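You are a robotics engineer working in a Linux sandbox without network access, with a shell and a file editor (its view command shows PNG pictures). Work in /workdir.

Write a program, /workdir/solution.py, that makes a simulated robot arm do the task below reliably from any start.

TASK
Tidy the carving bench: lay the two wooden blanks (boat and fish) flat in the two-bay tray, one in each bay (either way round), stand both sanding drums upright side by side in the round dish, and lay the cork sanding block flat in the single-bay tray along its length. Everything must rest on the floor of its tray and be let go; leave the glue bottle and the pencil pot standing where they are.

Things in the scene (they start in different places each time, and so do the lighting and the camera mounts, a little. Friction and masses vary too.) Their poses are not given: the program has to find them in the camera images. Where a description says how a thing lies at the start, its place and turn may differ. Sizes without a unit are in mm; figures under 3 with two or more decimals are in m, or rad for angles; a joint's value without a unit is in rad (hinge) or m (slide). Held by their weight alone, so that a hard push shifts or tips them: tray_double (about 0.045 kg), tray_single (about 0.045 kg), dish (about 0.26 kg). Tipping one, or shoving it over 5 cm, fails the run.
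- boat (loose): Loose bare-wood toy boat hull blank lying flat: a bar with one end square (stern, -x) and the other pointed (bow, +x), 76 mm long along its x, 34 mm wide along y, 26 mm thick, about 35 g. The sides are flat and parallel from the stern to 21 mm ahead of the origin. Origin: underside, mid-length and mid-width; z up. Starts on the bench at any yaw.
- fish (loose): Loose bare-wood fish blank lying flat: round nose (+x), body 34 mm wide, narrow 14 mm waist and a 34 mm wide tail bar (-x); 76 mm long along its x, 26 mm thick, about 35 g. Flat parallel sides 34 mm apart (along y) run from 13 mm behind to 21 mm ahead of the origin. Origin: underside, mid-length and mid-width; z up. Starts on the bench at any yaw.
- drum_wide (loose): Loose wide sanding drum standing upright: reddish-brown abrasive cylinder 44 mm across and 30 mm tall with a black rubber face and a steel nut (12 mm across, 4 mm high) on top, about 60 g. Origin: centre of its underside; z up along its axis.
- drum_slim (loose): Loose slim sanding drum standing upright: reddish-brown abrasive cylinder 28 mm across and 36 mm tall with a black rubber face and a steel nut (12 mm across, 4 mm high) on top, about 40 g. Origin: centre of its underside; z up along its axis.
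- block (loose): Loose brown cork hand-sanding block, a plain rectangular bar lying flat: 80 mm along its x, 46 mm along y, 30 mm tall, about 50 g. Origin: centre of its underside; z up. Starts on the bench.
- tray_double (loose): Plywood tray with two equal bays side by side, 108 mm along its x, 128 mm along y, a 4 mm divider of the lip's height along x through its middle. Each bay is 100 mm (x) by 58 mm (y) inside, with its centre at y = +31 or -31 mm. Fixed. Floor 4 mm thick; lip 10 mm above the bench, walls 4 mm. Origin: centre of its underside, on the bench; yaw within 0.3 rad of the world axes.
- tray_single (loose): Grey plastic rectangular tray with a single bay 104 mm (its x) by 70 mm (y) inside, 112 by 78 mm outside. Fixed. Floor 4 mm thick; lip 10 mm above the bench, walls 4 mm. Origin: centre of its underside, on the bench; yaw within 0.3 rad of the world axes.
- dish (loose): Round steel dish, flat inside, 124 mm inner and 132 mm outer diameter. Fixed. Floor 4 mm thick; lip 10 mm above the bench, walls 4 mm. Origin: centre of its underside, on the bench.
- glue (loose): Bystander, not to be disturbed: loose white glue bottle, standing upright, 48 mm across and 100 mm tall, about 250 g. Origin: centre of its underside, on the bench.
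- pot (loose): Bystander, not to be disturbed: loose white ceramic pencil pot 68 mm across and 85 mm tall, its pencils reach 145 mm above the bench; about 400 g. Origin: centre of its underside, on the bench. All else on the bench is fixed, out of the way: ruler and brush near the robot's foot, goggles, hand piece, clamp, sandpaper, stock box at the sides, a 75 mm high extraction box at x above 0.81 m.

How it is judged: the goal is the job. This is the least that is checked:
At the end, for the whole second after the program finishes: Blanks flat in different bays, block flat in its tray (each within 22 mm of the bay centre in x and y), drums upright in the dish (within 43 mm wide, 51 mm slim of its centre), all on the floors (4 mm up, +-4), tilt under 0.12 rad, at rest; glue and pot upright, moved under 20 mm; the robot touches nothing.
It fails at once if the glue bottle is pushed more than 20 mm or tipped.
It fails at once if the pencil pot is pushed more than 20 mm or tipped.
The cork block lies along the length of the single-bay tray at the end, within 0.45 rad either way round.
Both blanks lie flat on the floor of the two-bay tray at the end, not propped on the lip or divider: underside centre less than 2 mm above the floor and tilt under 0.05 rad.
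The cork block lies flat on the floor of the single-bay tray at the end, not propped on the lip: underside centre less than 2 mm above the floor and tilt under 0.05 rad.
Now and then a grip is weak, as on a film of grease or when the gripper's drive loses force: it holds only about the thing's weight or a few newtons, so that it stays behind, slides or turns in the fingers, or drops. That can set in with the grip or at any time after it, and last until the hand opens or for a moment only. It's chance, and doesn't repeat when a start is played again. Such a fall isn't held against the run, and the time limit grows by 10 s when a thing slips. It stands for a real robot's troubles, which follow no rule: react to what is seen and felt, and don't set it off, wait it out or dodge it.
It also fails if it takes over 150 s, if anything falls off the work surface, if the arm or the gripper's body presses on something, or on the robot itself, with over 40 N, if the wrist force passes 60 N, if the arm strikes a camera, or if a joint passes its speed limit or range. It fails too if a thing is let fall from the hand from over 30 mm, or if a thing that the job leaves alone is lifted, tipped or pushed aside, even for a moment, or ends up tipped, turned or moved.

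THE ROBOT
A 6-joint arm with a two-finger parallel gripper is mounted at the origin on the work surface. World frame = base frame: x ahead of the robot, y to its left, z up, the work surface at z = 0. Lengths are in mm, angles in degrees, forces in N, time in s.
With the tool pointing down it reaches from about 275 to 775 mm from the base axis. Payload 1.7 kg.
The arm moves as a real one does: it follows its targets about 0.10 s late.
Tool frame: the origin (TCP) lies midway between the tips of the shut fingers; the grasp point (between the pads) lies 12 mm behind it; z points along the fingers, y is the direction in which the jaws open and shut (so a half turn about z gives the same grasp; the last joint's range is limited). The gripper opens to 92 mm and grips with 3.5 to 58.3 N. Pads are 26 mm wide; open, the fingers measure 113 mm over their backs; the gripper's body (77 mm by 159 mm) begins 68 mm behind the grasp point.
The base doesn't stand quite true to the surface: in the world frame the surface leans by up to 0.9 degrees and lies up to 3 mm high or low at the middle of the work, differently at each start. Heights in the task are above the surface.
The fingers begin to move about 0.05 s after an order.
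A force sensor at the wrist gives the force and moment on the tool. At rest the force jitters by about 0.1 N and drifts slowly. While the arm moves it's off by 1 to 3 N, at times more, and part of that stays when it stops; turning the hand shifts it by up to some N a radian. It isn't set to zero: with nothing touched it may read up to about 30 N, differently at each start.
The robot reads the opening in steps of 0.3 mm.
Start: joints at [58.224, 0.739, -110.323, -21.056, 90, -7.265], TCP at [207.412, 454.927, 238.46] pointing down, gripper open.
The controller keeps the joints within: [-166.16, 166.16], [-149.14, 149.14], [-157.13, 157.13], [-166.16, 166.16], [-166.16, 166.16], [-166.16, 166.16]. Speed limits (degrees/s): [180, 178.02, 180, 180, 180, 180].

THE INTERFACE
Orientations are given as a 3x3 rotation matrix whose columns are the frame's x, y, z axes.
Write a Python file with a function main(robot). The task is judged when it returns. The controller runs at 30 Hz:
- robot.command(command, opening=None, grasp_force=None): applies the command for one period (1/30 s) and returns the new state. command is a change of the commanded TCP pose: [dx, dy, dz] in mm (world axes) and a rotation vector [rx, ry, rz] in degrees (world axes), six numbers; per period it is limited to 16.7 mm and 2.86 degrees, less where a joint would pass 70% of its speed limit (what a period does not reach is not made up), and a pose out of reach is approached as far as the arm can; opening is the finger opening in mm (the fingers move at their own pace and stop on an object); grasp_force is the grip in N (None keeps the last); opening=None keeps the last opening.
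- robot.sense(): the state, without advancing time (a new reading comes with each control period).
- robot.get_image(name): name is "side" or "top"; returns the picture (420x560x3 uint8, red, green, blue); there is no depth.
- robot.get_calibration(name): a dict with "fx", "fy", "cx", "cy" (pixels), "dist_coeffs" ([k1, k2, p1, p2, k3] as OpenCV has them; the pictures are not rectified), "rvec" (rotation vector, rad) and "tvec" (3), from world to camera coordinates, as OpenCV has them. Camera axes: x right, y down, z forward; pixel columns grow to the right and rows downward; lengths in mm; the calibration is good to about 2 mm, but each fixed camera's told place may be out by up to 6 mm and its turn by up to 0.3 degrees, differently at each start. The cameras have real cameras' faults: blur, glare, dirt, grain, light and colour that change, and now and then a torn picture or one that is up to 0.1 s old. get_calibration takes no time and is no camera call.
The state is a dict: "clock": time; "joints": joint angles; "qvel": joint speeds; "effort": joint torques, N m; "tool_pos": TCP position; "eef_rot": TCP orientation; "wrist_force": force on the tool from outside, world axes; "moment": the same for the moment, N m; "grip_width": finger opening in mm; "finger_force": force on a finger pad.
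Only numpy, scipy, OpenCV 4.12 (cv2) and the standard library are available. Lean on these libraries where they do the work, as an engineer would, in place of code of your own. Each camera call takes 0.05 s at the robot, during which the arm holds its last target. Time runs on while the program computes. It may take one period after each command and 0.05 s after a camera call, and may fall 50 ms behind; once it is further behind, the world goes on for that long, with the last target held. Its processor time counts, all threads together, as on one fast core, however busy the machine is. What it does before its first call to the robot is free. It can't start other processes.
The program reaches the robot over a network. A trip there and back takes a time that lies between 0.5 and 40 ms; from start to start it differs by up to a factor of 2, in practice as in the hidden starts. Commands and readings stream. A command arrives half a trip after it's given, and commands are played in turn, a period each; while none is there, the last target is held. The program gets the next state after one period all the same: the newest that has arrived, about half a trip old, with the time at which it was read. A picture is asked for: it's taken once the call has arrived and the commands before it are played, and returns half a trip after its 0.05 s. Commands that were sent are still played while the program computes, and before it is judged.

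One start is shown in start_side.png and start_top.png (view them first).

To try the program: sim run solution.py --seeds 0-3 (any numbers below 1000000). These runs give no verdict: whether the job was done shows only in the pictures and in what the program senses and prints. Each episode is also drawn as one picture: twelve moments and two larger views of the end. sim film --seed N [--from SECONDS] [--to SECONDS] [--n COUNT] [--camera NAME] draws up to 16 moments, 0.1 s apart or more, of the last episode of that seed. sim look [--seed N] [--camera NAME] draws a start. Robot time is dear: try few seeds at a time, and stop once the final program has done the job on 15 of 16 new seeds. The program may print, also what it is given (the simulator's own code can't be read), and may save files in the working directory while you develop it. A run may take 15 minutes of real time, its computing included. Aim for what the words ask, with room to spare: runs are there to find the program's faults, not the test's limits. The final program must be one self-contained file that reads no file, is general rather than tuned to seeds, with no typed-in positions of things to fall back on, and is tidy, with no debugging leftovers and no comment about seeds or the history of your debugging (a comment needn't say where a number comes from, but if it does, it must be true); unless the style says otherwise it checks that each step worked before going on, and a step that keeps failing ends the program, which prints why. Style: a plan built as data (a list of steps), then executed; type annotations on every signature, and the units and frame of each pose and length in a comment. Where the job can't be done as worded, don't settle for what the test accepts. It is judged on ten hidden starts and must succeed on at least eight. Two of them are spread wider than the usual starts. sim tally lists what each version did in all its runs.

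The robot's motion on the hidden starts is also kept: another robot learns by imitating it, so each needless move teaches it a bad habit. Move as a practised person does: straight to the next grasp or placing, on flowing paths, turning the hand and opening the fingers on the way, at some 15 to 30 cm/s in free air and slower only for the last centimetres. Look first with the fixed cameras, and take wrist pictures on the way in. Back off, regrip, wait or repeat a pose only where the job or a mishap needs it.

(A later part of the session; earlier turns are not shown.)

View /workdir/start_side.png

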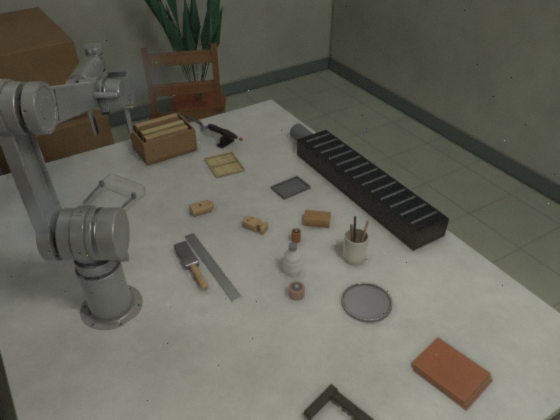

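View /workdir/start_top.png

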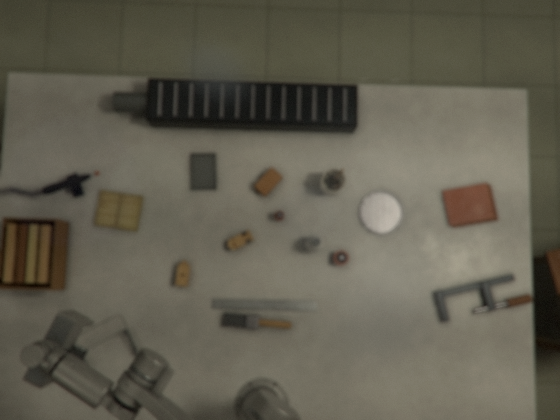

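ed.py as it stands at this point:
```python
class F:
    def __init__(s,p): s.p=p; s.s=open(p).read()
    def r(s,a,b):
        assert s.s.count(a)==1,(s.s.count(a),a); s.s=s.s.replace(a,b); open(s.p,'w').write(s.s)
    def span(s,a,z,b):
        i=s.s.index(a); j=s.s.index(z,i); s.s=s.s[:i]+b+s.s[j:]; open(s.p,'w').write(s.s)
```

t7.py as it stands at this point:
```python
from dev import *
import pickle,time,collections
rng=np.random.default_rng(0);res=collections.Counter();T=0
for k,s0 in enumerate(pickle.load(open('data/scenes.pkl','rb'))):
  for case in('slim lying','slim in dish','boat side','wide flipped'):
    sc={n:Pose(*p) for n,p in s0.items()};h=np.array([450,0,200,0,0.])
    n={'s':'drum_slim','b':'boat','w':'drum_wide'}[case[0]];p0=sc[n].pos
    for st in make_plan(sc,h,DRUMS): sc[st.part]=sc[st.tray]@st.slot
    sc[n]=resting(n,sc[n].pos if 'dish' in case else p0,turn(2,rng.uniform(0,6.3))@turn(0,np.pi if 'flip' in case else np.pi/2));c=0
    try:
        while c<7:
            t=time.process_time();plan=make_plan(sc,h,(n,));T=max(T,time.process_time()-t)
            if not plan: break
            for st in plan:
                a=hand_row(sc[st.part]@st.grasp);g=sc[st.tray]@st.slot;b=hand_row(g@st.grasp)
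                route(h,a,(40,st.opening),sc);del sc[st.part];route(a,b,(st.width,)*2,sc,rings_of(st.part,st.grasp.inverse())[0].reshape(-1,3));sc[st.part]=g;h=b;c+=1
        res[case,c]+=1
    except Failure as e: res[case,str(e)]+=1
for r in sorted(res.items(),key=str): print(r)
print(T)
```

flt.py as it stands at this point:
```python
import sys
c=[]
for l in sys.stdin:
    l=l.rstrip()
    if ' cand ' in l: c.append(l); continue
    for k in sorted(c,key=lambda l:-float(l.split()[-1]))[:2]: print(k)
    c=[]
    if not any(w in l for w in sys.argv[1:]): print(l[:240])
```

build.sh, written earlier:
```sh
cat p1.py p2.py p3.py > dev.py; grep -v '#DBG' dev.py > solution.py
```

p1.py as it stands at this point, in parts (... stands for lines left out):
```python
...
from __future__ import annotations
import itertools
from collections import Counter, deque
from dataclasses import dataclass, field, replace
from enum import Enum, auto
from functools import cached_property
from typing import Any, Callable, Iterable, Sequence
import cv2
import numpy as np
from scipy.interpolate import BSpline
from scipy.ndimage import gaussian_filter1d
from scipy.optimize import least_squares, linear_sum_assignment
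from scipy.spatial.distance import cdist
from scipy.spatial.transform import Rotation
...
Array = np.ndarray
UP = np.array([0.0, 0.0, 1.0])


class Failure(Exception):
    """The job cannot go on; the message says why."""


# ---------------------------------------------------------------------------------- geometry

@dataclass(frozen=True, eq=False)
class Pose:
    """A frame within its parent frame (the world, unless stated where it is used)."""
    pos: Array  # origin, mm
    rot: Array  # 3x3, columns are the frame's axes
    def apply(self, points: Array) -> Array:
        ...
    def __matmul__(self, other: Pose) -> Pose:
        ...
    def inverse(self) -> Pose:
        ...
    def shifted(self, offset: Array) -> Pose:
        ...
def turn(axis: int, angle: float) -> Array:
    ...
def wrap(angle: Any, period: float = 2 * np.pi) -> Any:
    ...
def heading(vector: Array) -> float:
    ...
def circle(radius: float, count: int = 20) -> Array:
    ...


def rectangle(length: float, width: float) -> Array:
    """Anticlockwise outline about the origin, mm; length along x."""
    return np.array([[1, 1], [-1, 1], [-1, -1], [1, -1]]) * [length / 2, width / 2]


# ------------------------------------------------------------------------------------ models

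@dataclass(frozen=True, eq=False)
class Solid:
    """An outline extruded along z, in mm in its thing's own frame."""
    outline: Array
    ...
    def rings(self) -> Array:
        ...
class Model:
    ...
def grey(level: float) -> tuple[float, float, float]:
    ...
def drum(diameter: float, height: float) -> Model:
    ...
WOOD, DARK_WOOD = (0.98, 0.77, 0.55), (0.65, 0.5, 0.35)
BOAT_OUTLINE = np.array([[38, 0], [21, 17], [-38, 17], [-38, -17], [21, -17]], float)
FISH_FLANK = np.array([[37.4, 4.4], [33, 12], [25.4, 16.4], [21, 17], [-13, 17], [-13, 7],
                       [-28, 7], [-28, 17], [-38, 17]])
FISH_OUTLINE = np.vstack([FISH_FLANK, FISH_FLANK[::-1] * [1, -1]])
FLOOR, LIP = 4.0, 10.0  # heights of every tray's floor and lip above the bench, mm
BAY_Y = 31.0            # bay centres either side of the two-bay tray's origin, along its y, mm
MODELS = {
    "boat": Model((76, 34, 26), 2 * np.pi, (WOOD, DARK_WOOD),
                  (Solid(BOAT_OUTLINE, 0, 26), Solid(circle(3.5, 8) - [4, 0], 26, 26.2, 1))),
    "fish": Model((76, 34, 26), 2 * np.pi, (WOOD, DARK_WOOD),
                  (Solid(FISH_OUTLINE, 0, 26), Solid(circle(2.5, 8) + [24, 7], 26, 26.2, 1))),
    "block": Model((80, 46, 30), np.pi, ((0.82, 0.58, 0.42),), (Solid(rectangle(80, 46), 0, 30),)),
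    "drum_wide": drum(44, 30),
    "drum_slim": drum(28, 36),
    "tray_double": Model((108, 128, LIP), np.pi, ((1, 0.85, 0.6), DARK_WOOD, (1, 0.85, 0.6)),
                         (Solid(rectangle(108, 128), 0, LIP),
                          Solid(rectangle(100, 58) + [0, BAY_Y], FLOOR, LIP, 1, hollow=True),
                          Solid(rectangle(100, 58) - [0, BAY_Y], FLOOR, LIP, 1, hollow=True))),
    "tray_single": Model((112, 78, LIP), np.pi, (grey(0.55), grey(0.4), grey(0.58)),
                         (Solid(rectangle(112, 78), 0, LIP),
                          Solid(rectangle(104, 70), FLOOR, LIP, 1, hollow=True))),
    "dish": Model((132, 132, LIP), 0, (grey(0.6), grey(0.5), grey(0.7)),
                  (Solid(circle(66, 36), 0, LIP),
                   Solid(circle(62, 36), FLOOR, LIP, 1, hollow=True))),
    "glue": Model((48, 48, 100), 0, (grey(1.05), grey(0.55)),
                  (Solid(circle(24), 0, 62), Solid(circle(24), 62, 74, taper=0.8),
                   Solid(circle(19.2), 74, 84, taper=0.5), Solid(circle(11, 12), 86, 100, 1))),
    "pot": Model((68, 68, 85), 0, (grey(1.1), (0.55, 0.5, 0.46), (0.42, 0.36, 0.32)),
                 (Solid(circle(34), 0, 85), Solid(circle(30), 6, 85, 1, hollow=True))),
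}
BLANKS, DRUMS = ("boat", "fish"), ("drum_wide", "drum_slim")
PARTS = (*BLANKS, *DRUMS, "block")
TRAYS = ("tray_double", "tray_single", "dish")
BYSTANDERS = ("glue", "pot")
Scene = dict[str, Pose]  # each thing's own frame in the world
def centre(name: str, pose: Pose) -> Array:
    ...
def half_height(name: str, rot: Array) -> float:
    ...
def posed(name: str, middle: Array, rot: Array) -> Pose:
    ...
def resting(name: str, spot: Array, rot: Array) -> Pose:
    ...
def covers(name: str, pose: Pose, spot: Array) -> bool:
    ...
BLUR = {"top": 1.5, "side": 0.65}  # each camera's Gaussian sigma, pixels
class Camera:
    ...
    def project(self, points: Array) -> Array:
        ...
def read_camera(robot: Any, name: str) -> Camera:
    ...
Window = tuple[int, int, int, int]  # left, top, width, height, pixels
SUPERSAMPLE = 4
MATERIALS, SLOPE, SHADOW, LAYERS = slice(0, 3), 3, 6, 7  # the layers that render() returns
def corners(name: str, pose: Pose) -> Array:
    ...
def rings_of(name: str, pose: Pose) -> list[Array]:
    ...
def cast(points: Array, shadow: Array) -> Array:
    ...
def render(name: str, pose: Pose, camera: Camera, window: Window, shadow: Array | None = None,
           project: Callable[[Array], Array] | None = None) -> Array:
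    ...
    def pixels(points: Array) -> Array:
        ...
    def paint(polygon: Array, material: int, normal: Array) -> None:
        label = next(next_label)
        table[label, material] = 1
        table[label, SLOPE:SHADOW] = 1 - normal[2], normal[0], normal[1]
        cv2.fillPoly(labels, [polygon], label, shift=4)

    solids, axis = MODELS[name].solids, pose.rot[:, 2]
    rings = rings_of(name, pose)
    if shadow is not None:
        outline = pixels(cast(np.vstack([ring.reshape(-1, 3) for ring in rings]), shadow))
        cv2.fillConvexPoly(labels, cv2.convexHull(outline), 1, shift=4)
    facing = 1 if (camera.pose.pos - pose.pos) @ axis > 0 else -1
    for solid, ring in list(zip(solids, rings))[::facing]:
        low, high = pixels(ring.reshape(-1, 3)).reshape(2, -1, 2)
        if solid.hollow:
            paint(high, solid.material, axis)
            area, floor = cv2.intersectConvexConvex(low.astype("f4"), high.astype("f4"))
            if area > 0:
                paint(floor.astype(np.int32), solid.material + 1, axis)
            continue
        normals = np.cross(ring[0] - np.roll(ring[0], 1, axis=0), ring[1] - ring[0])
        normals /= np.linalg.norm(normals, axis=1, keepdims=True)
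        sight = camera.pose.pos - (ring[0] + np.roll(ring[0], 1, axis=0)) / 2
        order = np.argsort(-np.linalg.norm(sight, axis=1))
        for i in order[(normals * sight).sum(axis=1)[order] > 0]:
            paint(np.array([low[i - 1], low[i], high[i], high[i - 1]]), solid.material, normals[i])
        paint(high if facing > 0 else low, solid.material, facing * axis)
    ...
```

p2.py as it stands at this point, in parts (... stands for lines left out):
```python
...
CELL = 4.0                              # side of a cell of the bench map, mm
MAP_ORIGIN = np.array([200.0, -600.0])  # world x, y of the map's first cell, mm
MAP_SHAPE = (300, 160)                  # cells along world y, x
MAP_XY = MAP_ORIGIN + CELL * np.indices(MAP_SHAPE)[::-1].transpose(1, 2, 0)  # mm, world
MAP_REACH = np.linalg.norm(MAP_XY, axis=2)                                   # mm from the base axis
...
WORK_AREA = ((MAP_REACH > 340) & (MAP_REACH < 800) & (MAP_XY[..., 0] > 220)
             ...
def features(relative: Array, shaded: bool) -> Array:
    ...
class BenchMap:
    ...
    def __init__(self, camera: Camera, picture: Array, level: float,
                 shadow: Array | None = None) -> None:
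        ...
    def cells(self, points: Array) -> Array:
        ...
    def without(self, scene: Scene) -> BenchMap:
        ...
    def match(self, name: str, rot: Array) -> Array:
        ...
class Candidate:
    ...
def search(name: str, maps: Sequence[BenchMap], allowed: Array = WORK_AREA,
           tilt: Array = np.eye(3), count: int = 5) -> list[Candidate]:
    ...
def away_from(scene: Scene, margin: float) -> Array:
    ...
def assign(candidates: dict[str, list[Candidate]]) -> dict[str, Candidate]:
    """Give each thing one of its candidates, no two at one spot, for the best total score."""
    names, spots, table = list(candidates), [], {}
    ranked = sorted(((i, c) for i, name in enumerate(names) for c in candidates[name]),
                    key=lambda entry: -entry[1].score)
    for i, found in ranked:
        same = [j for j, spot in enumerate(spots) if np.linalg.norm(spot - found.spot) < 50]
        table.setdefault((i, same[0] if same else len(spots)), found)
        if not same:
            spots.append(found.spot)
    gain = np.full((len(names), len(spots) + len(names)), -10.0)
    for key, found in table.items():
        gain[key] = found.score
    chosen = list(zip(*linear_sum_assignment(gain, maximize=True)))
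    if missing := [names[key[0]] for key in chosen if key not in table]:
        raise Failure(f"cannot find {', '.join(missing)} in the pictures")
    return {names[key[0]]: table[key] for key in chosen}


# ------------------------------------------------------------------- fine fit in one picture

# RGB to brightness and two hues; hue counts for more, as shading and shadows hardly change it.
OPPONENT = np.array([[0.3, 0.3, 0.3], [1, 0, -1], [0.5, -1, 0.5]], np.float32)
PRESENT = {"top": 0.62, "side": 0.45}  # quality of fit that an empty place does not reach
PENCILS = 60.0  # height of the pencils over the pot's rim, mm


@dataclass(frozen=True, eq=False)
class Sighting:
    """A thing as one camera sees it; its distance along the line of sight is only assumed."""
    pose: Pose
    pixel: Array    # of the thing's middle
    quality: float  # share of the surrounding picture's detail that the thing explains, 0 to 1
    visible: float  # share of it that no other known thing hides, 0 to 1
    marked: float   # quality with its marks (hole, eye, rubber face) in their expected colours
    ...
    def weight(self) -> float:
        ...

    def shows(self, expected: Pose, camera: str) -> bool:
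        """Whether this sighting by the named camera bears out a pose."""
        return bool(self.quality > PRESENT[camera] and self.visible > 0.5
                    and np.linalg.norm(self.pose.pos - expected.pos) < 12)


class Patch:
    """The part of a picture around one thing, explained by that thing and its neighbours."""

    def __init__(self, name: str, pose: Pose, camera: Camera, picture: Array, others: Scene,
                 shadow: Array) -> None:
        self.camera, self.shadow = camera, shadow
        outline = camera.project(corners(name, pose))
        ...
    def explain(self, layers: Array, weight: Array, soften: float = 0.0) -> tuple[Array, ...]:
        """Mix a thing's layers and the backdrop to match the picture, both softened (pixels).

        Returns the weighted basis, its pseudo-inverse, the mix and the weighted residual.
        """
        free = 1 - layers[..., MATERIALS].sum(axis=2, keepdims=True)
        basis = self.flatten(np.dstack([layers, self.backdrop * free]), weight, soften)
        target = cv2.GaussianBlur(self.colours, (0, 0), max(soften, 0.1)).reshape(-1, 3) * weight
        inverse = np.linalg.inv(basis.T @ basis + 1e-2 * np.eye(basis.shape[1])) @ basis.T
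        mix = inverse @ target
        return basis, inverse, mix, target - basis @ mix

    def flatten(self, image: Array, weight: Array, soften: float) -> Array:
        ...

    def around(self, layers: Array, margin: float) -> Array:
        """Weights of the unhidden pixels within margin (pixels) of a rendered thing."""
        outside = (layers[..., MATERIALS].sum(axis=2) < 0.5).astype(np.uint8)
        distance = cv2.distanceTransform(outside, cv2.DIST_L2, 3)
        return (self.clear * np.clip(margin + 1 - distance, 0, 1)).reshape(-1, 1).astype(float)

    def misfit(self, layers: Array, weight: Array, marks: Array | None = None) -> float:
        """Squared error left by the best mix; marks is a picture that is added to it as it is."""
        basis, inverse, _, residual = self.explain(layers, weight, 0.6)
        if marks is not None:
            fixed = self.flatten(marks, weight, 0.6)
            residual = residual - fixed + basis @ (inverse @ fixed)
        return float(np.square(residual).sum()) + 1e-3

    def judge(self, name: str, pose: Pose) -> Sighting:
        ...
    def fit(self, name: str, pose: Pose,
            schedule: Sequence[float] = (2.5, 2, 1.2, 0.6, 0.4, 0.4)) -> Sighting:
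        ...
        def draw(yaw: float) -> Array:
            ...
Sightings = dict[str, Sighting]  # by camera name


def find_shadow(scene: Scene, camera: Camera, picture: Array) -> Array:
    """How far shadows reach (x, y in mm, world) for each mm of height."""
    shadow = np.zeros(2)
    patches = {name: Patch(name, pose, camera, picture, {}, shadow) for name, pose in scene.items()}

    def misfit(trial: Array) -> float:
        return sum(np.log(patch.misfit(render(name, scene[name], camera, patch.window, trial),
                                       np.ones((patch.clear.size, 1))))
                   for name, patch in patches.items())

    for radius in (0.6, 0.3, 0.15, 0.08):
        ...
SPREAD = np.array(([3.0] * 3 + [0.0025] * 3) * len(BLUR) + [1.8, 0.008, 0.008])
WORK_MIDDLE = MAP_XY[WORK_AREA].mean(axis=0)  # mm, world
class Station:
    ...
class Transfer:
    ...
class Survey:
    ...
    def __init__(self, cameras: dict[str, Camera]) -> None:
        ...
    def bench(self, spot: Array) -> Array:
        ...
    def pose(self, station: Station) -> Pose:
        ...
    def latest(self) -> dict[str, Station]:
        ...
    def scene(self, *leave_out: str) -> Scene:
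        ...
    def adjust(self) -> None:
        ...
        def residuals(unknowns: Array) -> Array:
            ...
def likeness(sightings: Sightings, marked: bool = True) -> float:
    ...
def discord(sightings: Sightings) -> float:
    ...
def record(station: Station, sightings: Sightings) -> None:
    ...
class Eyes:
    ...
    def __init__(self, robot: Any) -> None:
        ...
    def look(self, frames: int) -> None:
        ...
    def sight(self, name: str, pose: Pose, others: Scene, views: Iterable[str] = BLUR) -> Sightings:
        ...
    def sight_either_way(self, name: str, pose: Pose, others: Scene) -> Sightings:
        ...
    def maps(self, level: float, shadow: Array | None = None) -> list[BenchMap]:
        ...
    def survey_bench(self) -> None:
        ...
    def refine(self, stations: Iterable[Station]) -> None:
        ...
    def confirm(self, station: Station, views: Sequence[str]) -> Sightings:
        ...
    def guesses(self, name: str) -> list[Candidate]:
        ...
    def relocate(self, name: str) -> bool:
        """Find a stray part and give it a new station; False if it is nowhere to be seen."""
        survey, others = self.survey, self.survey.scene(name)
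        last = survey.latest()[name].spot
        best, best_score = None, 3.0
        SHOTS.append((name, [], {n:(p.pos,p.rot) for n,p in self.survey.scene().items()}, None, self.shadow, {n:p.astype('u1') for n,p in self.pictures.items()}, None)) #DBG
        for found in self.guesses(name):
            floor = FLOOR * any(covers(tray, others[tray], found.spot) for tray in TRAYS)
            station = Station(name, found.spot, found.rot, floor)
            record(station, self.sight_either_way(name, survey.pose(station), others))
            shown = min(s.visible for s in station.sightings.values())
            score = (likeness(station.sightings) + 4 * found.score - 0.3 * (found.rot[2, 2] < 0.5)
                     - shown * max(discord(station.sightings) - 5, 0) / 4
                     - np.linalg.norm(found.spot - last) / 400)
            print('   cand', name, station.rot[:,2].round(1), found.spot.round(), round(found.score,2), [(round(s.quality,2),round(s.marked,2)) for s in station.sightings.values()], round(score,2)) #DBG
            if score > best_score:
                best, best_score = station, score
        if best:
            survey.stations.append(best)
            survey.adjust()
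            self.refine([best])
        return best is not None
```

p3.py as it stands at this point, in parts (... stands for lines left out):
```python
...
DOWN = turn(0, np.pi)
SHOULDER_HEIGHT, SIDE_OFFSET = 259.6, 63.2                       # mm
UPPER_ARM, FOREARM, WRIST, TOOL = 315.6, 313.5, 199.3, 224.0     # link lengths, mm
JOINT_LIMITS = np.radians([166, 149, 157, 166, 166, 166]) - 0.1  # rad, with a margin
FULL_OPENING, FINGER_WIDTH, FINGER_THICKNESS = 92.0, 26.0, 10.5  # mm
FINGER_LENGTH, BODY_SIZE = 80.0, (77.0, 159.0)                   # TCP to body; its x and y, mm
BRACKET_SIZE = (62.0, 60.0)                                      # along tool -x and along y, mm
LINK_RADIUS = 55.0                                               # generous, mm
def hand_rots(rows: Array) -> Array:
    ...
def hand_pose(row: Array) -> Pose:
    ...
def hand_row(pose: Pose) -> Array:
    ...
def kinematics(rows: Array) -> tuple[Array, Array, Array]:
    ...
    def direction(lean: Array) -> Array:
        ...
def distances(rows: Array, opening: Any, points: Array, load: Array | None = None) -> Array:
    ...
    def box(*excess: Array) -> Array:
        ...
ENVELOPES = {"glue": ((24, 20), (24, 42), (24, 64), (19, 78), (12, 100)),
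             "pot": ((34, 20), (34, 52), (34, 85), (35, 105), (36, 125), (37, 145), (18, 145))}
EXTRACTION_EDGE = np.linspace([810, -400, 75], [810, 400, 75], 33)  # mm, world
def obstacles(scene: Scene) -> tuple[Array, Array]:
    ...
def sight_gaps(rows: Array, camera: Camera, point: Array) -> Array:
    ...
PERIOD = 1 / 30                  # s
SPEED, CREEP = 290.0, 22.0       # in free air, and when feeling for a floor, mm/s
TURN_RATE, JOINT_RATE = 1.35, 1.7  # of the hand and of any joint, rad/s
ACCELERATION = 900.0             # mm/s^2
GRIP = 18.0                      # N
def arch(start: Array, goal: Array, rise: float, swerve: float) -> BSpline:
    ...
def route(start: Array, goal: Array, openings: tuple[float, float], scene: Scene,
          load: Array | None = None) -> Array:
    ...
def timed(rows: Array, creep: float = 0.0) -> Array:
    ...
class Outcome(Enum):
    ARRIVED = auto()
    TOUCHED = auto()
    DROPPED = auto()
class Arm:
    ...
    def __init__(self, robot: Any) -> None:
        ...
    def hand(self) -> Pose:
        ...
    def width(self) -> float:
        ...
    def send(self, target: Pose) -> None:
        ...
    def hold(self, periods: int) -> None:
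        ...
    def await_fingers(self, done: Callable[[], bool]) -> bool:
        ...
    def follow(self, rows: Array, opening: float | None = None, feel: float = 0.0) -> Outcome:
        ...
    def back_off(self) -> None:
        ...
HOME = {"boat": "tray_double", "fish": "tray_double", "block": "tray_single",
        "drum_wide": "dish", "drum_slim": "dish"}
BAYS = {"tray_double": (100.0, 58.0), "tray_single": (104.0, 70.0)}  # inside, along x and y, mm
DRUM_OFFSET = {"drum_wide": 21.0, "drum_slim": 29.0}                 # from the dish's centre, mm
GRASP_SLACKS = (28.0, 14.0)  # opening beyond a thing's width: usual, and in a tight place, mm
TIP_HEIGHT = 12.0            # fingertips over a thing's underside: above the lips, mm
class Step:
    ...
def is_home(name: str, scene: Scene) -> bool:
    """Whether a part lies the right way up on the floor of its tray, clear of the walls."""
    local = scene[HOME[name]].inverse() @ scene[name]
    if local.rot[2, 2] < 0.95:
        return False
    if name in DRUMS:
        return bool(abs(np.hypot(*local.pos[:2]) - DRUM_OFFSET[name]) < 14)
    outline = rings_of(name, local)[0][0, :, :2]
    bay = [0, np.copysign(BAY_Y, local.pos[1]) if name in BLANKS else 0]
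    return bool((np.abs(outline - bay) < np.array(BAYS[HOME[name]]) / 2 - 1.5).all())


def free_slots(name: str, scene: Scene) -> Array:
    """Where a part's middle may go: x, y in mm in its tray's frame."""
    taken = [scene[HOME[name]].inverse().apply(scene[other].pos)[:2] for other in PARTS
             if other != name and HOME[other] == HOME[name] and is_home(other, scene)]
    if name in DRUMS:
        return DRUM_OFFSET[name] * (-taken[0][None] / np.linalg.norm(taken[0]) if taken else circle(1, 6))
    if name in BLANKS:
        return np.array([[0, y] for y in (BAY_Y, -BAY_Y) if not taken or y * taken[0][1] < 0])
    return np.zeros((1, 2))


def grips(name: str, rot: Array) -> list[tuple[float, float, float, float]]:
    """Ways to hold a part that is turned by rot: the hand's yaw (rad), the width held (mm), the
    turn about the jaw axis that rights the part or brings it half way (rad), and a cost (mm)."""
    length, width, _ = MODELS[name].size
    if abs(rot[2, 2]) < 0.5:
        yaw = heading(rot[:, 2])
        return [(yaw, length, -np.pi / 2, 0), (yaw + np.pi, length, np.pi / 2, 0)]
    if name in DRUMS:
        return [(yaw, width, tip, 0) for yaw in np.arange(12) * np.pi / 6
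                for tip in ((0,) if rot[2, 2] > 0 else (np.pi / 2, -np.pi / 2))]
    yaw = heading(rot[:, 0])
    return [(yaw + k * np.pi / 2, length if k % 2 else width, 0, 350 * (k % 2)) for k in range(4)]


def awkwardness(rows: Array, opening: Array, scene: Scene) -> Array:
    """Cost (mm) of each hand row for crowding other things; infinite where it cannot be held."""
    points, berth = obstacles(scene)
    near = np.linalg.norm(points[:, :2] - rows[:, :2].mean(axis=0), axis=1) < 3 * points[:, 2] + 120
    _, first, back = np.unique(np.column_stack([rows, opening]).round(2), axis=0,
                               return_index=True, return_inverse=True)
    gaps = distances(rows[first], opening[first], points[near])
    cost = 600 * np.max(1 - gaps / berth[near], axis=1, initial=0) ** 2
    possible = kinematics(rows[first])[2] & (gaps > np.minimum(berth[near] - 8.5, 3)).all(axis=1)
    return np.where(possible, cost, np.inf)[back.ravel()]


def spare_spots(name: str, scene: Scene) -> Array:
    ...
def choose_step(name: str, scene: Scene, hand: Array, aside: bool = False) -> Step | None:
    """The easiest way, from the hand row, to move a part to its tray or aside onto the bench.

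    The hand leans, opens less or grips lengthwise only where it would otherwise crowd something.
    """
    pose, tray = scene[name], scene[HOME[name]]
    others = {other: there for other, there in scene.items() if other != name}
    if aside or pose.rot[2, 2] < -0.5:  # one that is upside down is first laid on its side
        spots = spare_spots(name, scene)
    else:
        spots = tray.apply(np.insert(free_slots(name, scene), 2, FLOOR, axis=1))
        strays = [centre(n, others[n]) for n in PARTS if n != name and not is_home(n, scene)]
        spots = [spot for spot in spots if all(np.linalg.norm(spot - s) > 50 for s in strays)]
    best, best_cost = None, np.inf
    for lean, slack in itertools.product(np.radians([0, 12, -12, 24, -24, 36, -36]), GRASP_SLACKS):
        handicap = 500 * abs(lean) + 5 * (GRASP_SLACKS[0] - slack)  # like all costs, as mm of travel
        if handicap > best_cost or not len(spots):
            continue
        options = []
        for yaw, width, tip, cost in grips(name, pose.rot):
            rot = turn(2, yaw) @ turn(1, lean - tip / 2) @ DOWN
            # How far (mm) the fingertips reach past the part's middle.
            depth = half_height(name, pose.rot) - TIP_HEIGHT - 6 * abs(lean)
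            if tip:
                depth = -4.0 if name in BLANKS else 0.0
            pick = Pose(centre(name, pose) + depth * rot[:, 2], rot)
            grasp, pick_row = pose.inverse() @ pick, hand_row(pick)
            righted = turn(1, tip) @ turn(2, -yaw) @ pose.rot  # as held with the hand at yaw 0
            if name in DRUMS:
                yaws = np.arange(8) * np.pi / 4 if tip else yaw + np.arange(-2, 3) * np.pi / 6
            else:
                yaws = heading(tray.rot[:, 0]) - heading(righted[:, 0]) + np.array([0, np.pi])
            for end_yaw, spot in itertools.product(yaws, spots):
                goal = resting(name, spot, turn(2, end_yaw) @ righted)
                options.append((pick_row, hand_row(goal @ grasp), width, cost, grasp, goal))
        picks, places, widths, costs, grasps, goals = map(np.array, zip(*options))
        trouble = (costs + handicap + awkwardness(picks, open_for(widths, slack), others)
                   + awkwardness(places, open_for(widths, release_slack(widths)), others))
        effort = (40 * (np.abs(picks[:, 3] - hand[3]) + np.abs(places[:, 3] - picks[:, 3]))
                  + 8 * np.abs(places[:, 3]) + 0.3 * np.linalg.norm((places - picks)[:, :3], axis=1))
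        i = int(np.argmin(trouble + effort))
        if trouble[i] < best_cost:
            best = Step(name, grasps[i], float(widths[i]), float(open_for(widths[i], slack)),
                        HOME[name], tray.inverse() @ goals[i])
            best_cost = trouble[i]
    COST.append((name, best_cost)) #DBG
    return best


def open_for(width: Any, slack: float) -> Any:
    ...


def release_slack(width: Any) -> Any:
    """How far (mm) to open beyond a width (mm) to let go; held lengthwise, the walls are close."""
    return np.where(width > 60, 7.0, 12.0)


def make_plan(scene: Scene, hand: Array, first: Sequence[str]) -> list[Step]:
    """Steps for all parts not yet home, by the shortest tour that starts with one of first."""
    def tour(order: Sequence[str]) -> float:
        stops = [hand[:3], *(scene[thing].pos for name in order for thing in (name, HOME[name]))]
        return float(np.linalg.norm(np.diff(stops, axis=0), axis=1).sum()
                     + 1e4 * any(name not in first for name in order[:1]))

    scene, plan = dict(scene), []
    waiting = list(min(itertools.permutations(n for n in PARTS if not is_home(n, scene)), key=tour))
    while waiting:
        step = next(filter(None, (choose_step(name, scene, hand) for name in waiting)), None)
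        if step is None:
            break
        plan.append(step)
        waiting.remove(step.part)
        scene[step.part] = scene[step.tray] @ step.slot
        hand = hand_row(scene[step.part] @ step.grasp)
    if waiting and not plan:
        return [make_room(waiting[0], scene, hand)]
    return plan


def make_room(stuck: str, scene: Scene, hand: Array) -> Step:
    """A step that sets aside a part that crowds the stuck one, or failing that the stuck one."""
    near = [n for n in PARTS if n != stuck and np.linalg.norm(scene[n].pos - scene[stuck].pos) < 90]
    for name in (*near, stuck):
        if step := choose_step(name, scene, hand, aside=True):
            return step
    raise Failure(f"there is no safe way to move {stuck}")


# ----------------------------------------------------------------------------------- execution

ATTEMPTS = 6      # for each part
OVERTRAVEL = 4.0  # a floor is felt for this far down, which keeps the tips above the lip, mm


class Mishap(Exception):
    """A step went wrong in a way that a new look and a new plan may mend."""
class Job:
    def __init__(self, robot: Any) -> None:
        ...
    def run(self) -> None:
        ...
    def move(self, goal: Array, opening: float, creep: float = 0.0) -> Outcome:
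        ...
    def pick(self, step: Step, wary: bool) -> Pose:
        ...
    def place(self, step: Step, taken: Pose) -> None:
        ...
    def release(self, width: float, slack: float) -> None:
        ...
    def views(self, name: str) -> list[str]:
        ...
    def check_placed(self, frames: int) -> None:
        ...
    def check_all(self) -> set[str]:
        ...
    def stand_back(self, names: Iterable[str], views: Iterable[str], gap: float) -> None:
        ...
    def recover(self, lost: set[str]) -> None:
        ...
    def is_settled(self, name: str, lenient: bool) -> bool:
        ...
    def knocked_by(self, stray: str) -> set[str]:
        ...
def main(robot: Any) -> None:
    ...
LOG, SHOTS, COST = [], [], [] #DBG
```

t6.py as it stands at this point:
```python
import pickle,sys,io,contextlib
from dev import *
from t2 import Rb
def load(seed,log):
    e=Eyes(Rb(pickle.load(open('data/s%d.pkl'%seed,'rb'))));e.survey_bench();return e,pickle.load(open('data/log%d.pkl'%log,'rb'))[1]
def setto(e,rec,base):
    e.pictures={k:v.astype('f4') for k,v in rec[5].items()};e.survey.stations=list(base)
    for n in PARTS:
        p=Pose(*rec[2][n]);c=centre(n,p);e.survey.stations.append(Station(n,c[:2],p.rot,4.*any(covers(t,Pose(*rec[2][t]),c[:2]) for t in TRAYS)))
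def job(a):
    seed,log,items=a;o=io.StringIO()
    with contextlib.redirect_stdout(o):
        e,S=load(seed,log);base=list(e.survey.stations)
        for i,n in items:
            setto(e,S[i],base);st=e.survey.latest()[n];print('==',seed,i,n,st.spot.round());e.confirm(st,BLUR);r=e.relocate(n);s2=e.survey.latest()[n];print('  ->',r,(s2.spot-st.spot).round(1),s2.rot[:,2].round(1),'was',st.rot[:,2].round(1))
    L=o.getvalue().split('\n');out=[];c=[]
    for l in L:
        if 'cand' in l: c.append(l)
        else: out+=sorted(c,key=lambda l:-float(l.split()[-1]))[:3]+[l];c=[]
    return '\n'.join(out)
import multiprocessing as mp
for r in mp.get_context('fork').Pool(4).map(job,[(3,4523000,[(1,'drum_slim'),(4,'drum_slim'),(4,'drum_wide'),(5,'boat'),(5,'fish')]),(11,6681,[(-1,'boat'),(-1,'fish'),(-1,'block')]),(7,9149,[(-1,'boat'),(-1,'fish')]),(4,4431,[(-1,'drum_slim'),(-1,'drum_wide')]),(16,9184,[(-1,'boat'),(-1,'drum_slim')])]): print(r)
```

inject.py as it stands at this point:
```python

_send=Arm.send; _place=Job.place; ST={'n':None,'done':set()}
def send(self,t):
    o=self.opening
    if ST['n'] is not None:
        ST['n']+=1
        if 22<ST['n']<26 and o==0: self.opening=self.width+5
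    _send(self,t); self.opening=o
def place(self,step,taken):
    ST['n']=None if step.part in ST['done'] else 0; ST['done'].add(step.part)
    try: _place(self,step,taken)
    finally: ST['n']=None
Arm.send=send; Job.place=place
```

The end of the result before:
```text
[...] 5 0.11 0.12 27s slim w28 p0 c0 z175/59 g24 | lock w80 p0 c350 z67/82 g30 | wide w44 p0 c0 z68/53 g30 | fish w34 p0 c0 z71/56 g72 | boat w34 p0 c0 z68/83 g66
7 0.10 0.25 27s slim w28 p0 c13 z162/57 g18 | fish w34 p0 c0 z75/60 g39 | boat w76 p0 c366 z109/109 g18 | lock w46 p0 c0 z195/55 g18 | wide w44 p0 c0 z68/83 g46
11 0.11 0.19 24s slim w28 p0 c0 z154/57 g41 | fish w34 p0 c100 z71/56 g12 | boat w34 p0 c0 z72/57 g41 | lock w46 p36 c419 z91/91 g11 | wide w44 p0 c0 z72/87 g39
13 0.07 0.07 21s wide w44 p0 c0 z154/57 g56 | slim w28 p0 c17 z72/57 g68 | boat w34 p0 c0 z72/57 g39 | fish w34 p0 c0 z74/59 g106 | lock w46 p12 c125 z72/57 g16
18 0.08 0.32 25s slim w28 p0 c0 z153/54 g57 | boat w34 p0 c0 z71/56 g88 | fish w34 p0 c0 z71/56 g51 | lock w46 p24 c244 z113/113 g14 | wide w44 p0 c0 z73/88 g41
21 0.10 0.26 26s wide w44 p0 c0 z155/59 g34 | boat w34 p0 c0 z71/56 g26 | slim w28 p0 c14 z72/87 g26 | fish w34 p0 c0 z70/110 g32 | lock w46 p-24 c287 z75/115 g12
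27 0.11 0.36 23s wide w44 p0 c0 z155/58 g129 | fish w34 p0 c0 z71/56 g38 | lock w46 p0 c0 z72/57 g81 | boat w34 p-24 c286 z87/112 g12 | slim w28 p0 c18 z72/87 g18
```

```bash
cd /workdir; python3 - <<'E'
from ed import F
f=F('p1.py')
f.r("solid.material, facing * axis)","solid.material, facing * axis * UP)")
f=F('p2.py')
f.span("    def misfit(","    def fit(",'''    def misfit(self, layers: Array, weight: Array, grey_marks: bool = False) -> float:
        """Squared error left by the best mix; with grey_marks, only material 0 may have a hue."""
        basis, _, mix, residual = self.explain(layers, weight, 0.6)
        if grey_marks:
            rest, tint = np.delete(basis, [1, 2], axis=1), basis[:, 1:3] @ mix[1:3, 1:]
            residual[:, 1:] += tint - rest @ (pseudo_inverse(rest) @ tint)
        return float(np.square(residual).sum()) + 1e-3

    def judge(self, name: str, pose: Pose) -> Sighting:
        """How well a thing at a pose explains the picture."""
        layers = render(name, pose, self.camera, self.window, self.shadow)
        weight = self.around(layers, 3 + 1.5 * self.camera.blur)
        cover, empty = layers[..., MATERIALS].sum(axis=2), self.misfit(0 * layers, weight)
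        quality, marked = (max(1 - self.misfit(layers, weight, grey_marks) / empty, 0.0)
                           for grey_marks in (False, True))
        return Sighting(pose, self.camera.project(centre(name, pose))[0], quality,
                        float((cover * self.clear).sum() / (cover.sum() + 1e-6)), marked)

''')
f.r("inverse = np.linalg.inv(basis.T @ basis + 1e-2 * np.eye(basis.shape[1])) @ basis.T","inverse = pseudo_inverse(basis)")
f.r("class Patch:",'''def pseudo_inverse(basis: Array) -> Array:
    """Damped, so that a layer that hardly shows gets no colour."""
    return np.linalg.inv(basis.T @ basis + 1e-2 * np.eye(basis.shape[1])) @ basis.T


class Patch:''')
f.r("quality with its marks (hole, eye, rubber face) in their expected colours","quality if its marks (hole, eye, rubber face, nut) have to be colourless")
f=F('p3.py')
f.span("def grips(","def awkwardness",'''def grips(name: str, rot: Array, righting: bool) -> list[tuple[float, float, float, float]]:
    """Ways to hold a part that is turned by rot: the hand's yaw (rad), the width held (mm), the
    turn about the jaw axis (rad) that rights it or brings it half way, and a cost (mm)."""
    length, width, height = MODELS[name].size
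    if abs(rot[2, 2]) < 0.5:
        yaw = heading(rot[:, 2])
        if righting:
            return [(yaw, length, -np.pi / 2, 0), (yaw + np.pi, length, np.pi / 2, 0)]
        widths, costs = (length, height), (0, 350) if name in DRUMS else (350, 0)
    elif name in DRUMS:
        return [(yaw, width, tip, 0) for yaw in np.arange(12) * np.pi / 6
                for tip in ((np.pi / 2, -np.pi / 2) if righting and rot[2, 2] < 0 else (0,))]
    else:
        yaw, widths, costs = heading(rot[:, 0]), (width, length), (0, 350)
    return [(yaw + k * np.pi / 2, widths[k % 2], 0, costs[k % 2]) for k in range(4)]


''')
f.r("in grips(name, pose.rot):","in grips(name, pose.rot, righting=not aside):")
f.r('''            if name in DRUMS:
                yaws = np''','''            if abs(righted[2, 2]) < 0.5:  # left on its side: the hand can best right it sideways
                yaws = np.array([-np.pi, np.pi]) / 2 - heading(righted[:, 2]) + heading(spots[0]) - 0.1
            elif name in DRUMS:
                yaws = np''')
f.span("def make_plan(","# ------------------------------------------------------------------------------"+"----- execution",'''def make_plan(scene: Scene, hand: Array, first: Sequence[str]) -> list[Step]:
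    """Steps for all parts not yet home, from the hand row, by the shortest tour that starts with a
    fallen part or else with one of first. It ends early where room has to be made for a part."""
    fallen = [name for name in PARTS if scene[name].rot[2, 2] < 0.5]

    def tour(order: Sequence[str]) -> float:
        stops = [hand[:3], *(scene[thing].pos for name in order for thing in (name, HOME[name]))]
        return float(np.linalg.norm(np.diff(stops, axis=0), axis=1).sum()
                     + 1e4 * any(name not in (fallen or first) for name in order[:1]))

    scene, plan = dict(scene), []
    waiting = list(min(itertools.permutations(n for n in PARTS if not is_home(n, scene)), key=tour))
    while waiting:
        choice = waiting[:1] if waiting[0] in fallen else waiting
        step = next(filter(None, (choose_step(name, scene, hand) for name in choice)), None)
        if step is None:
            return [*plan, make_room(waiting[0], scene, hand)]
        plan.append(step)
        waiting.remove(step.part)
        scene[step.part] = scene[step.tray] @ step.slot
        hand = hand_row(scene[step.part] @ step.grasp)
    return plan


def make_room(stuck: str, scene: Scene, hand: Array) -> Step:
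    """A step that sets the stuck part aside or, failing that, a part that crowds it."""
    apart = {name: np.linalg.norm(scene[name].pos - scene[stuck].pos) for name in PARTS}  # mm
    for name in sorted(PARTS, key=apart.get):
        if apart[name] < 90 and (step := choose_step(name, scene, hand, aside=True)):
            return step
    raise Failure(f"there is no safe way to move {stuck}")


''')
E
sh build.sh; export OPENBLAS_NUM_THREADS=1; python3 - <<'E'
s=open('t6.py').read();s=s[:s.index('import multiproc')];exec(s)
def sew(self,name,pose,others):
    r=[self.sight(name,g,others) for g in (pose,posed(name, centre(name, pose), turn(2, np.pi) @ pose.rot))]
    if abs(pose.rot[2,2])<.5: print('  ways',[(k['side'].pose.rot[:,2].round(1),[(round(s.quality,3),round(s.marked,3)) for s in k.values()]) for k in r])
    return max(r,key=likeness)
Eyes.sight_either_way=sew
print(job((3,4523001,[(i,r[0]) for i,r in enumerate(pickle.load(open('data/log4523001.pkl','rb'))[1]) if r[3] is None][:4])))
print(job((3,4523000,[(5,'boat')])))
E
python3 t7.py
```

```text
== 3 0 drum_wide [ 549. -253.]
   confirm drum_wide {'top': (0.59, 0.55, 1.0, [17.7, 14.6, 1.8]), 'side': (0.82, 0.82, 1.0, [0.8, -4.7, -4.2])}
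   cand drum_wide [0. 0. 1.] [ 496. -204.] 0.84 [(0.98, 0.94), (0.94, 0.91)] 8.4
  ways [(array([ 0.9, -0.4,  0. ]), [(0.945, 0.925), (0.559, 0.555)]), (array([-0.9,  0.4,  0. ]), [(0.933, 0.924), (0.586, 0.572)])]
   cand drum_wide [ 0. -0. -1.] [ 496. -204.] 0.84 [(0.93, 0.93), (0.6, 0.6)] 6.44
   cand drum_wide [-0.9  0.3  0. ] [ 492. -208.] 0.76 [(0.93, 0.92), (0.59, 0.57)] 4.24
  -> True [-51.7  52.5] [0. 0. 1.] was [0. 0. 1.]
== 3 3 drum_slim [ 489. -373.]
   confirm drum_slim {'top': (0.64, 0.64, 1.0, [20.6, 9.2, 2.0]), 'side': (0.43, 0.23, 1.0, [3.8, -0.4, 2.1])}
   cand drum_slim [0. 0. 1.] [ 388. -352.] 0.68 [(0.85, 0.74), (0.68, 0.53)] 3.23
  ways [(array([ 0.9, -0.4,  0. ]), [(0.909, 0.907), (0.97, 0.97)]), (array([-0.9,  0.5,  0. ]), [(0.902, 0.9), (0.973, 0.968)])]
   cand drum_slim [ 0.9 -0.5 -0. ] [ 392. -348.] 0.84 [(0.91, 0.91), (0.97, 0.97)] 8.53
   cand drum_slim [ 0. -0. -1.] [ 388. -352.] 0.68 [(0.82, 0.82), (0.68, 0.68)] 4.34
  -> True [-95.3  27.8] [ 0.9 -0.5 -0. ] was [0. 0. 1.]
== 3 5 drum_slim [ 393. -345.]
   confirm drum_slim {'top': (0.92, 0.77, 1.0, [-0.8, 3.2, -0.0]), 'side': (0.72, 0.68, 1.0, [-0.2, -1.2, -1.3])}
   cand drum_slim [0. 0. 1.] [ 388. -344.] 0.62 [(0.92, 0.79), (0.7, 0.67)] 5.14
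  ways [(array([ 0.9, -0.5,  0. ]), [(0.954, 0.953), (0.923, 0.923)]), (array([-0.8,  0.6,  0. ]), [(0.947, 0.943), (0.938, 0.932)])]
   cand drum_slim [ 0.8 -0.6  0. ] [ 388. -344.] 0.78 [(0.95, 0.95), (0.92, 0.92)] 7.92
   cand drum_slim [-0. -0. -1.] [ 388. -344.] 0.62 [(0.91, 0.91), (0.68, 0.68)] 5.71
   cand drum_slim [ 0. -0.  1.] [ 393. -345.] 0.3 [(0.92, 0.77), (0.72, 0.68)] 3.83
  -> True [0.6 3.2] [ 0.8 -0.6 -0. ] was [-0. -0.  1.]
== 3 7 drum_slim [ 628. -362.]
   confirm drum_slim {'top': (0.98, 0.67, 0.99, [0.9, 2.4, 0.1]), 'side': (0.94, 0.82, 1.0, [1.7, 3.3, 4.4])}
   cand drum_slim [0. 0. 1.] [ 628. -364.] 0.59 [(0.98, 0.64), (0.94, 0.81)] 4.93
  ways [(array([0.8, 0.6, 0. ]), [(0.902, 0.869), (0.826, 0.826)]), (array([-0.8, -0.6,  0. ]), [(0.802, 0.77), (0.863, 0.818)])]
   cand drum_slim [-0. -0. -1.] [ 628. -364.] 0.59 [(0.97, 0.97), (0.93, 0.93)] 8.3
   cand drum_slim [0.6 0.8 0. ] [ 628. -364.] 0.66 [(0.9, 0.87), (0.83, 0.83)] 4.42
   cand drum_slim [ 0. -0.  1.] [ 628. -362.] 0.3 [(0.98, 0.67), (0.94, 0.82)] 4.01
  -> True [1.7 2.9] [-0. -0. -1.] was [-0. -0.  1.]

== 3 5 boat [502. 201.]
   confirm boat {'top': (0.92, 0.92, 1.0, [1.8, -3.2, 0.1]), 'side': (0.88, 0.87, 1.0, [3.1, -2.4, -0.5])}
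   cand boat [ 0. -0.  1.] [508. 192.] 0.67 [(0.83, 0.81), (0.85, 0.84)] 5.82
  ways [(array([ 0., -1.,  0.]), [(0.876, 0.876), (0.795, 0.787)]), (array([-0.1,  1. ,  0. ]), [(0.921, 0.921), (0.877, 0.877)])]
   cand boat [-0.1  1.   0. ] [508. 192.] 0.69 [(0.92, 0.92), (0.88, 0.88)] 7.04
  ways [(array([-0.,  1., -0.]), [(0.877, 0.877), (0.782, 0.782)]), (array([ 0.1, -1. , -0. ]), [(0.923, 0.923), (0.88, 0.874)])]
   cand boat [ 0.1 -1.  -0. ] [508. 192.] 0.69 [(0.92, 0.92), (0.88, 0.87)] 7.03
  ways [(array([ 0.1, -1. , -0. ]), [(0.921, 0.92), (0.88, 0.873)]), (array([-0.1,  1. , -0. ]), [(0.874, 0.874), (0.804, 0.804)])]
   cand boat [ 0.1 -1.  -0. ] [502. 201.] 0.3 [(0.92, 0.92), (0.88, 0.87)] 5.48
  -> True [ 2.1 -3.3] [-0.1  1.   0. ] was [ 0.1 -1.  -0. ]

(('boat side', 'there is no clear path for the hand'), 1)
(('boat side', 1), 15)
(('boat side', 2), 10)
(('boat side', 3), 1)
(('boat side', 7), 1)
(('slim in dish', 1), 6)
(('slim in dish', 2), 17)
(('slim in dish', 3), 5)
(('slim lying', 1), 21)
(('slim lying', 2), 7)
(('wide flipped', 'there is no clear path for the hand'), 1)
(('wide flipped', 2), 19)
(('wide flipped', 3), 4)
(('wide flipped', 7), 4)
0.24348955800000027
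```

```bash
cd /workdir; python3 - <<'E'
from ed import F
f=F('p2.py')
f.span("    def misfit(","    def judge(",'''    def misfit(self, layers: Array, weight: Array, greys: Sequence[float] = ()) -> float:
        """Squared error left by the best mix.

        With greys, materials 1 and 2 have to be colourless and at most that bright.
        """
        basis, _, mix, residual = self.explain(layers, weight, 0.6)
        if greys:
            excess = np.column_stack([np.maximum(mix[1:3, 0] - greys, 0), mix[1:3, 1:]])
            rest, tint = np.delete(basis, [1, 2], axis=1), basis[:, 1:3] @ excess
            residual += tint - rest @ (pseudo_inverse(rest) @ tint)
        return float(np.square(residual).sum()) + 1e-3

''')
f.span("        quality, marked = (","        return Sighting(pose",'''        nut = 0.25 if abs(pose.rot[2, 2]) < 0.5 else np.inf  # it glints only when it faces up
        quality, marked = (max(1 - self.misfit(layers, weight, greys) / empty, 0.0)
                           for greys in ((), (0.6, nut) if name in DRUMS else ()))
''')
f.r("quality if its marks (hole, eye, rubber face, nut) have to be colourless","quality if a drum's face and nut have to look like rubber and steel")
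f.r('''        if best:
            survey.stations.append(best)''','''        if best:
            if abs(last.rot[2, 2]) < 0.5 and best.rot[:, 2] @ last.rot[:, 2] < -0.8:
                best.rot = best.rot @ turn(0, np.pi)  # it was left lying so: its top is known
            survey.stations.append(best)''')
f.r("        last = survey.latest()[name].spot\n","        last = survey.latest()[name]\n")
f.r("found.spot - last) / 400","found.spot - last.spot) / 400")
E
sh build.sh; export OPENBLAS_NUM_THREADS=1; python3 - <<'E' | grep -v -e confirm -e cand
s=open('t6.py').read();s=s[:s.index('import multiproc')];exec(s)
def sew(self,name,pose,others):
    r=[self.sight(name,g,others) for g in (pose,posed(name, centre(name, pose), turn(2, np.pi) @ pose.rot))]
    if abs(pose.rot[2,2])<.5: print('  ways',[(k['side'].pose.rot[:,2].round(1),[(round(s.quality,3),round(s.marked,3)) for s in k.values()]) for k in r])
    return max(r,key=likeness)
Eyes.sight_either_way=sew
print(job((3,4523001,[(i,r[0]) for i,r in enumerate(pickle.load(open('data/log4523001.pkl','rb'))[1]) if r[3] is None][:4])))
print(job((3,4523000,[(5,'boat')])))
E
cat dev.py inject.py > droptest.py; sed -i "s/if step.part in ST\['done'\]/if step.part in ST['done'] or step.part not in ('drum_slim','boat')/" droptest.py; sim run droptest.py --seeds 3,12 | python3 flt.py confirm ' grip ' ' seen {'
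```

```text
== 3 0 drum_wide [ 549. -253.]
  ways [(array([ 0.9, -0.4,  0. ]), [(0.945, 0.925), (0.559, 0.555)]), (array([-0.9,  0.4,  0. ]), [(0.933, 0.924), (0.586, 0.561)])]
  -> True [-51.7  52.5] [0. 0. 1.] was [0. 0. 1.]
== 3 3 drum_slim [ 489. -373.]
  ways [(array([ 0.9, -0.4,  0. ]), [(0.909, 0.895), (0.97, 0.953)]), (array([-0.9,  0.5,  0. ]), [(0.902, 0.868), (0.973, 0.951)])]
  -> True [-95.3  27.8] [ 0.9 -0.5 -0. ] was [0. 0. 1.]
== 3 5 drum_slim [ 393. -345.]
  ways [(array([ 0.9, -0.5,  0. ]), [(0.954, 0.93), (0.923, 0.862)]), (array([-0.8,  0.6,  0. ]), [(0.947, 0.939), (0.938, 0.931)])]
  -> True [1.1 2.2] [-0.8  0.7  0. ] was [-0. -0.  1.]
== 3 7 drum_slim [ 628. -362.]
  ways [(array([0.8, 0.7, 0. ]), [(0.899, 0.823), (0.834, 0.834)]), (array([-0.8, -0.6,  0. ]), [(0.794, 0.766), (0.855, 0.805)])]
  -> True [1.7 2.8] [-0. -0. -1.] was [-0. -0.  1.]

== 3 5 boat [502. 201.]
  ways [(array([ 0., -1.,  0.]), [(0.876, 0.876), (0.795, 0.795)]), (array([-0.1,  1. ,  0. ]), [(0.921, 0.921), (0.877, 0.877)])]
  ways [(array([-0.,  1., -0.]), [(0.877, 0.877), (0.782, 0.782)]), (array([ 0.1, -1. , -0. ]), [(0.923, 0.923), (0.88, 0.88)])]
  ways [(array([ 0.1, -1. , -0. ]), [(0.921, 0.921), (0.88, 0.88)]), (array([-0.1,  1. , -0. ]), [(0.874, 0.874), (0.804, 0.804)])]
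  -> True [ 2.  -3.2] [ 0.1 -1.  -0. ] was [ 0.1 -1.  -0. ]

seed 3: ran (66.48 s, 4.64 s of it while the program computed)
  peaks (forces smoothed over 0.04 s; joint_speed as a share of its limit): {'wrist_N': 19.55, 'joint_speed': 0.55}
  printed:
    0.0 pick drum_wide [ 432.42 -121.36   11.96    1.05   -0.  ] 44.0
    7.5   place Outcome.TOUCHED [ 0.6 -0.5 -0.1] 43.422999999999995 18.003699481487274
    7.6 pick drum_slim [ 337.21 -293.09   12.26    1.05   -0.  ] 28.0
    11.0   place Outcome.DROPPED [-139.6  -12.6   40.3] 0.502 0.0
    drum_slim: it slipped out of the fingers; looking again
       cand drum_slim [-0.9  0.4  0. ] [ 384. -348.] 0.84 [(0.89, 0.88), (0.97, 0.95)] 7.66
       cand drum_slim [ 0. -0. -1.] [ 384. -348.] 0.68 [(0.84, 0.84), (0.65, 0.65)] 4.4
    12.5 pick drum_slim [ 389.39 -342.7    12.15   -0.51    0.  ] 28.0
    19.3   place Outcome.TOUCHED [ 0.9 -0.9  0.4] 24.598 20.004624724388123
    drum_slim: it had to be turned over; looking again
       cand drum_slim [-0.6 -0.8 -0. ] [ 400. -244.] 0.81 [(0.97, 0.97), (0.97, 0.94)] 9.13
       cand drum_slim [-0. -0. -1.] [ 400. -244.] 0.73 [(0.93, 0.93), (0.92, 0.92)] 7.68
    21.0 pick drum_slim [ 398.3  -244.46   13.81   -2.22    0.99] 28.0
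    31.1   place Outcome.TOUCHED [ 0.7 -0.5  0. ] 27.358999999999998 17.958517727383878
    drum_slim: it had to be turned over; looking again
       cand drum_slim [0. 0. 1.] [ 624. -364.] 0.65 [(0.91, 0.88), (0.94, 0.93)] 7.21
       cand drum_slim [-0. -0. -1.] [ 624. -364.] 0.65 [(0.87, 0.87), (0.85, 0.85)] 6.15
    33.1 pick block [ 561.21 -116.22   12.61    1.95   -0.  ] 46.0
    37.9   place Outcome.TOUCHED [ 1.  -0.   1.9] 45.681999999999995 17.994249165058136
    38.0 pick fish [426.62 -21.58  11.32   1.11  -0.  ] 34.0
    42.4   place Outcome.TOUCHED [0.9 0.1 1.2] 33.885 18.00665259361267
    42.5 pick boat [475.05 170.53  11.7    0.61  -0.  ] 34.0
    45.6   place Outcome.DROPPED [ 1.2 -9.1 39.6] 1.004 0.0
    boat: it slipped out of the fingers; looking again
       cand boat [-0.1  1.  -0. ] [528. 188.] 0.61 [(0.95, 0.95), (0.9, 0.9)] 7.17
       cand boat [ 0.1 -1.   0. ] [528. 188.] 0.61 [(0.95, 0.95), (0.9, 0.9)] 7.17
    46.9 pick boat [5.2650e+02 1.9458e+02 1.2330e+01 9.0000e-02 0.0000e+00] 26.0
    52.6   place Outcome.TOUCHED [ 1.4  0.3 -0.5] 26.104 17.833560705184937
    boat: it had to be turned over; looking again
       cand boat [ 0.2 -1.  -0. ] [448. 116.] 0.79 [(0.97, 0.97), (0.95, 0.95)] 9.34
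       cand boat [-0.2  1.  -0. ] [448. 116.] 0.79 [(0.97, 0.97), (0.95, 0.95)] 9.26
    54.1 pick boat [443.08 123.72  19.13  -1.38  -0.79] 76.0
    62.4   place Outcome.TOUCHED [ 1.   0.4 -0.6] 73.794 18.10719558619894
    boat: it had to be turned over; looking again
       cand boat [0. 0. 1.] [520. 333.] 0.3 [(0.93, 0.93), (0.89, 0.89)] 5.67
       cand boat [ 0.1  1.  -0. ] [512. 324.] 0.43 [(0.89, 0.89), (0.78, 0.78)] 3.26
    Done: all five parts are seen in their trays.
    log 4523
seed 12: ran (59.57 s, 4.31 s of it while the program computed)
  peaks (forces smoothed over 0.04 s; joint_speed as a share of its limit): {'wrist_N': 17.35, 'joint_speed': 0.54}
  printed:
    0.0 pick drum_wide [503.85 198.5    9.9    1.05  -0.  ] 44.0
    6.8   place Outcome.TOUCHED [ 1.1  0.2 -1. ] 43.674 18.001397252082825
    6.9 pick drum_slim [ 426.8  -159.15   13.31    2.09   -0.  ] 28.0
    10.2   place Outcome.DROPPED [-0.2 -2.4 29.3] 0.502 0.0
    drum_slim: it slipped out of the fingers; looking again
       cand drum_slim [0.7 0.7 0. ] [556. -68.] 0.63 [(0.96, 0.96), (0.89, 0.89)] 7.58
       cand drum_slim [-0. -0. -1.] [560. -64.] 0.51 [(0.91, 0.91), (0.78, 0.78)] 5.43
    11.7 pick drum_slim [552.66 -68.28  16.83   2.33   0.  ] 36.0
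    18.8   place Outcome.TOUCHED [ 0.5 -0.  -2. ] 39.90899999999999 11.379143446683884
    drum_slim: it had to be turned over; looking again
       cand drum_slim [-0.5 -0.9 -0. ] [ 560. -232.] 0.88 [(0.99, 0.98), (0.97, 0.94)] 10.08
       cand drum_slim [-0.5 -0.9 -0. ] [ 560. -240.] 0.3 [(0.99, 0.98), (0.97, 0.94)] 7.7
    20.4 pick drum_slim [ 560.03 -233.71   14.19   -2.07   -0.  ] 28.0
    26.2   place Outcome.TOUCHED [ 1.3 -0.4 -0.8] 27.609999999999996 18.001348078250885
    drum_slim: it had to be turned over; looking again
       cand drum_slim [0.6 0.8 0. ] [ 440. -240.] 0.87 [(0.99, 0.97), (0.97, 0.97)] 10.18
       cand drum_slim [0.6 0.8 0. ] [ 441. -240.] 0.3 [(0.99, 0.97), (0.97, 0.97)] 7.96
    27.7 pick drum_slim [ 439.87 -240.83   15.6    -2.21    0.79] 28.0
    35.9   place Outcome.TOUCHED [ 1.1  0.1 -0.8] 27.609999999999996 17.946180403232574
    drum_slim: it had to be turned over; looking again
       cand drum_slim [0. 0. 1.] [548. -96.] 0.69 [(0.97, 0.96), (0.95, 0.93)] 8.54
       cand drum_slim [-0. -0. -1.] [548. -96.] 0.69 [(0.95, 0.95), (0.91, 0.91)] 7.7
    37.5 pick block [692.14  20.55  12.91   0.84  -0.  ] 46.0
    42.1   place Outcome.TOUCHED [ 1.5  0.2 -0. ] 45.681999999999995 18.002877831459045
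    42.2 pick fish [ 5.3896e+02  4.3290e+01  1.1920e+01  6.0000e-02 -0.0000e+00] 34.0
    46.4   place Outcome.TOUCHED [0.8 0.2 0.8] 33.885 17.971068620681763
    46.5 pick boat [402.17 419.59   8.24  -0.8   -0.  ] 34.0
    49.7   place Outcome.DROPPED [-35.7  10.4  40.9] 1.004 0.0
    boat: it slipped out of the fingers; looking again
       cand boat [0. 0. 1.] [480. 408.] 0.75 [(0.93, 0.93), (0.91, 0.91)] 7.85
       cand boat [-0.3 -1.  -0. ] [472. 404.] 0.72 [(0.93, 0.93), (0.86, 0.86)] 7.01
    51.2 pick boat [ 4.7545e+02  4.0425e+02  8.9500e+00 -2.6000e-01 -0.0000e+00] 34.0
    56.5   place Outcome.TOUCHED [ 0.7  0.1 -1.9] 34.38699999999999 17.62035997182531
       final boat {'side': (0.7, 0.92, [-0.3, -0.2, -0.4])}
       final fish {'side': (0.66, 1.0, [-1.0, 0.6, -0.1])}
       final drum_wide {'top': (0.98, 1.0, [1.6, 2.9, 0.1]), 'side': (0.92, 1.0, [0.4, 2.2, 2.3])}
       final drum_slim {'top': (0.97, 1.0, [-0.1, -0.7, 0.0]), 'side': (0.95, 1.0, [0.2, 0.9, 1.0])}
       final block {'top': (0.97, 1.0, [-0.4, 0.2, -0.0]), 'side': (0.9, 1.0, [-1.0, 0.7, 0.0])}
    Done: all five parts are seen in their trays.
    log 15217
seed 3 drawn, picture: /workdir/pics/film_41_3.png
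seed 12 drawn, picture: /workdir/pics/film_41_12.png
2 run
```

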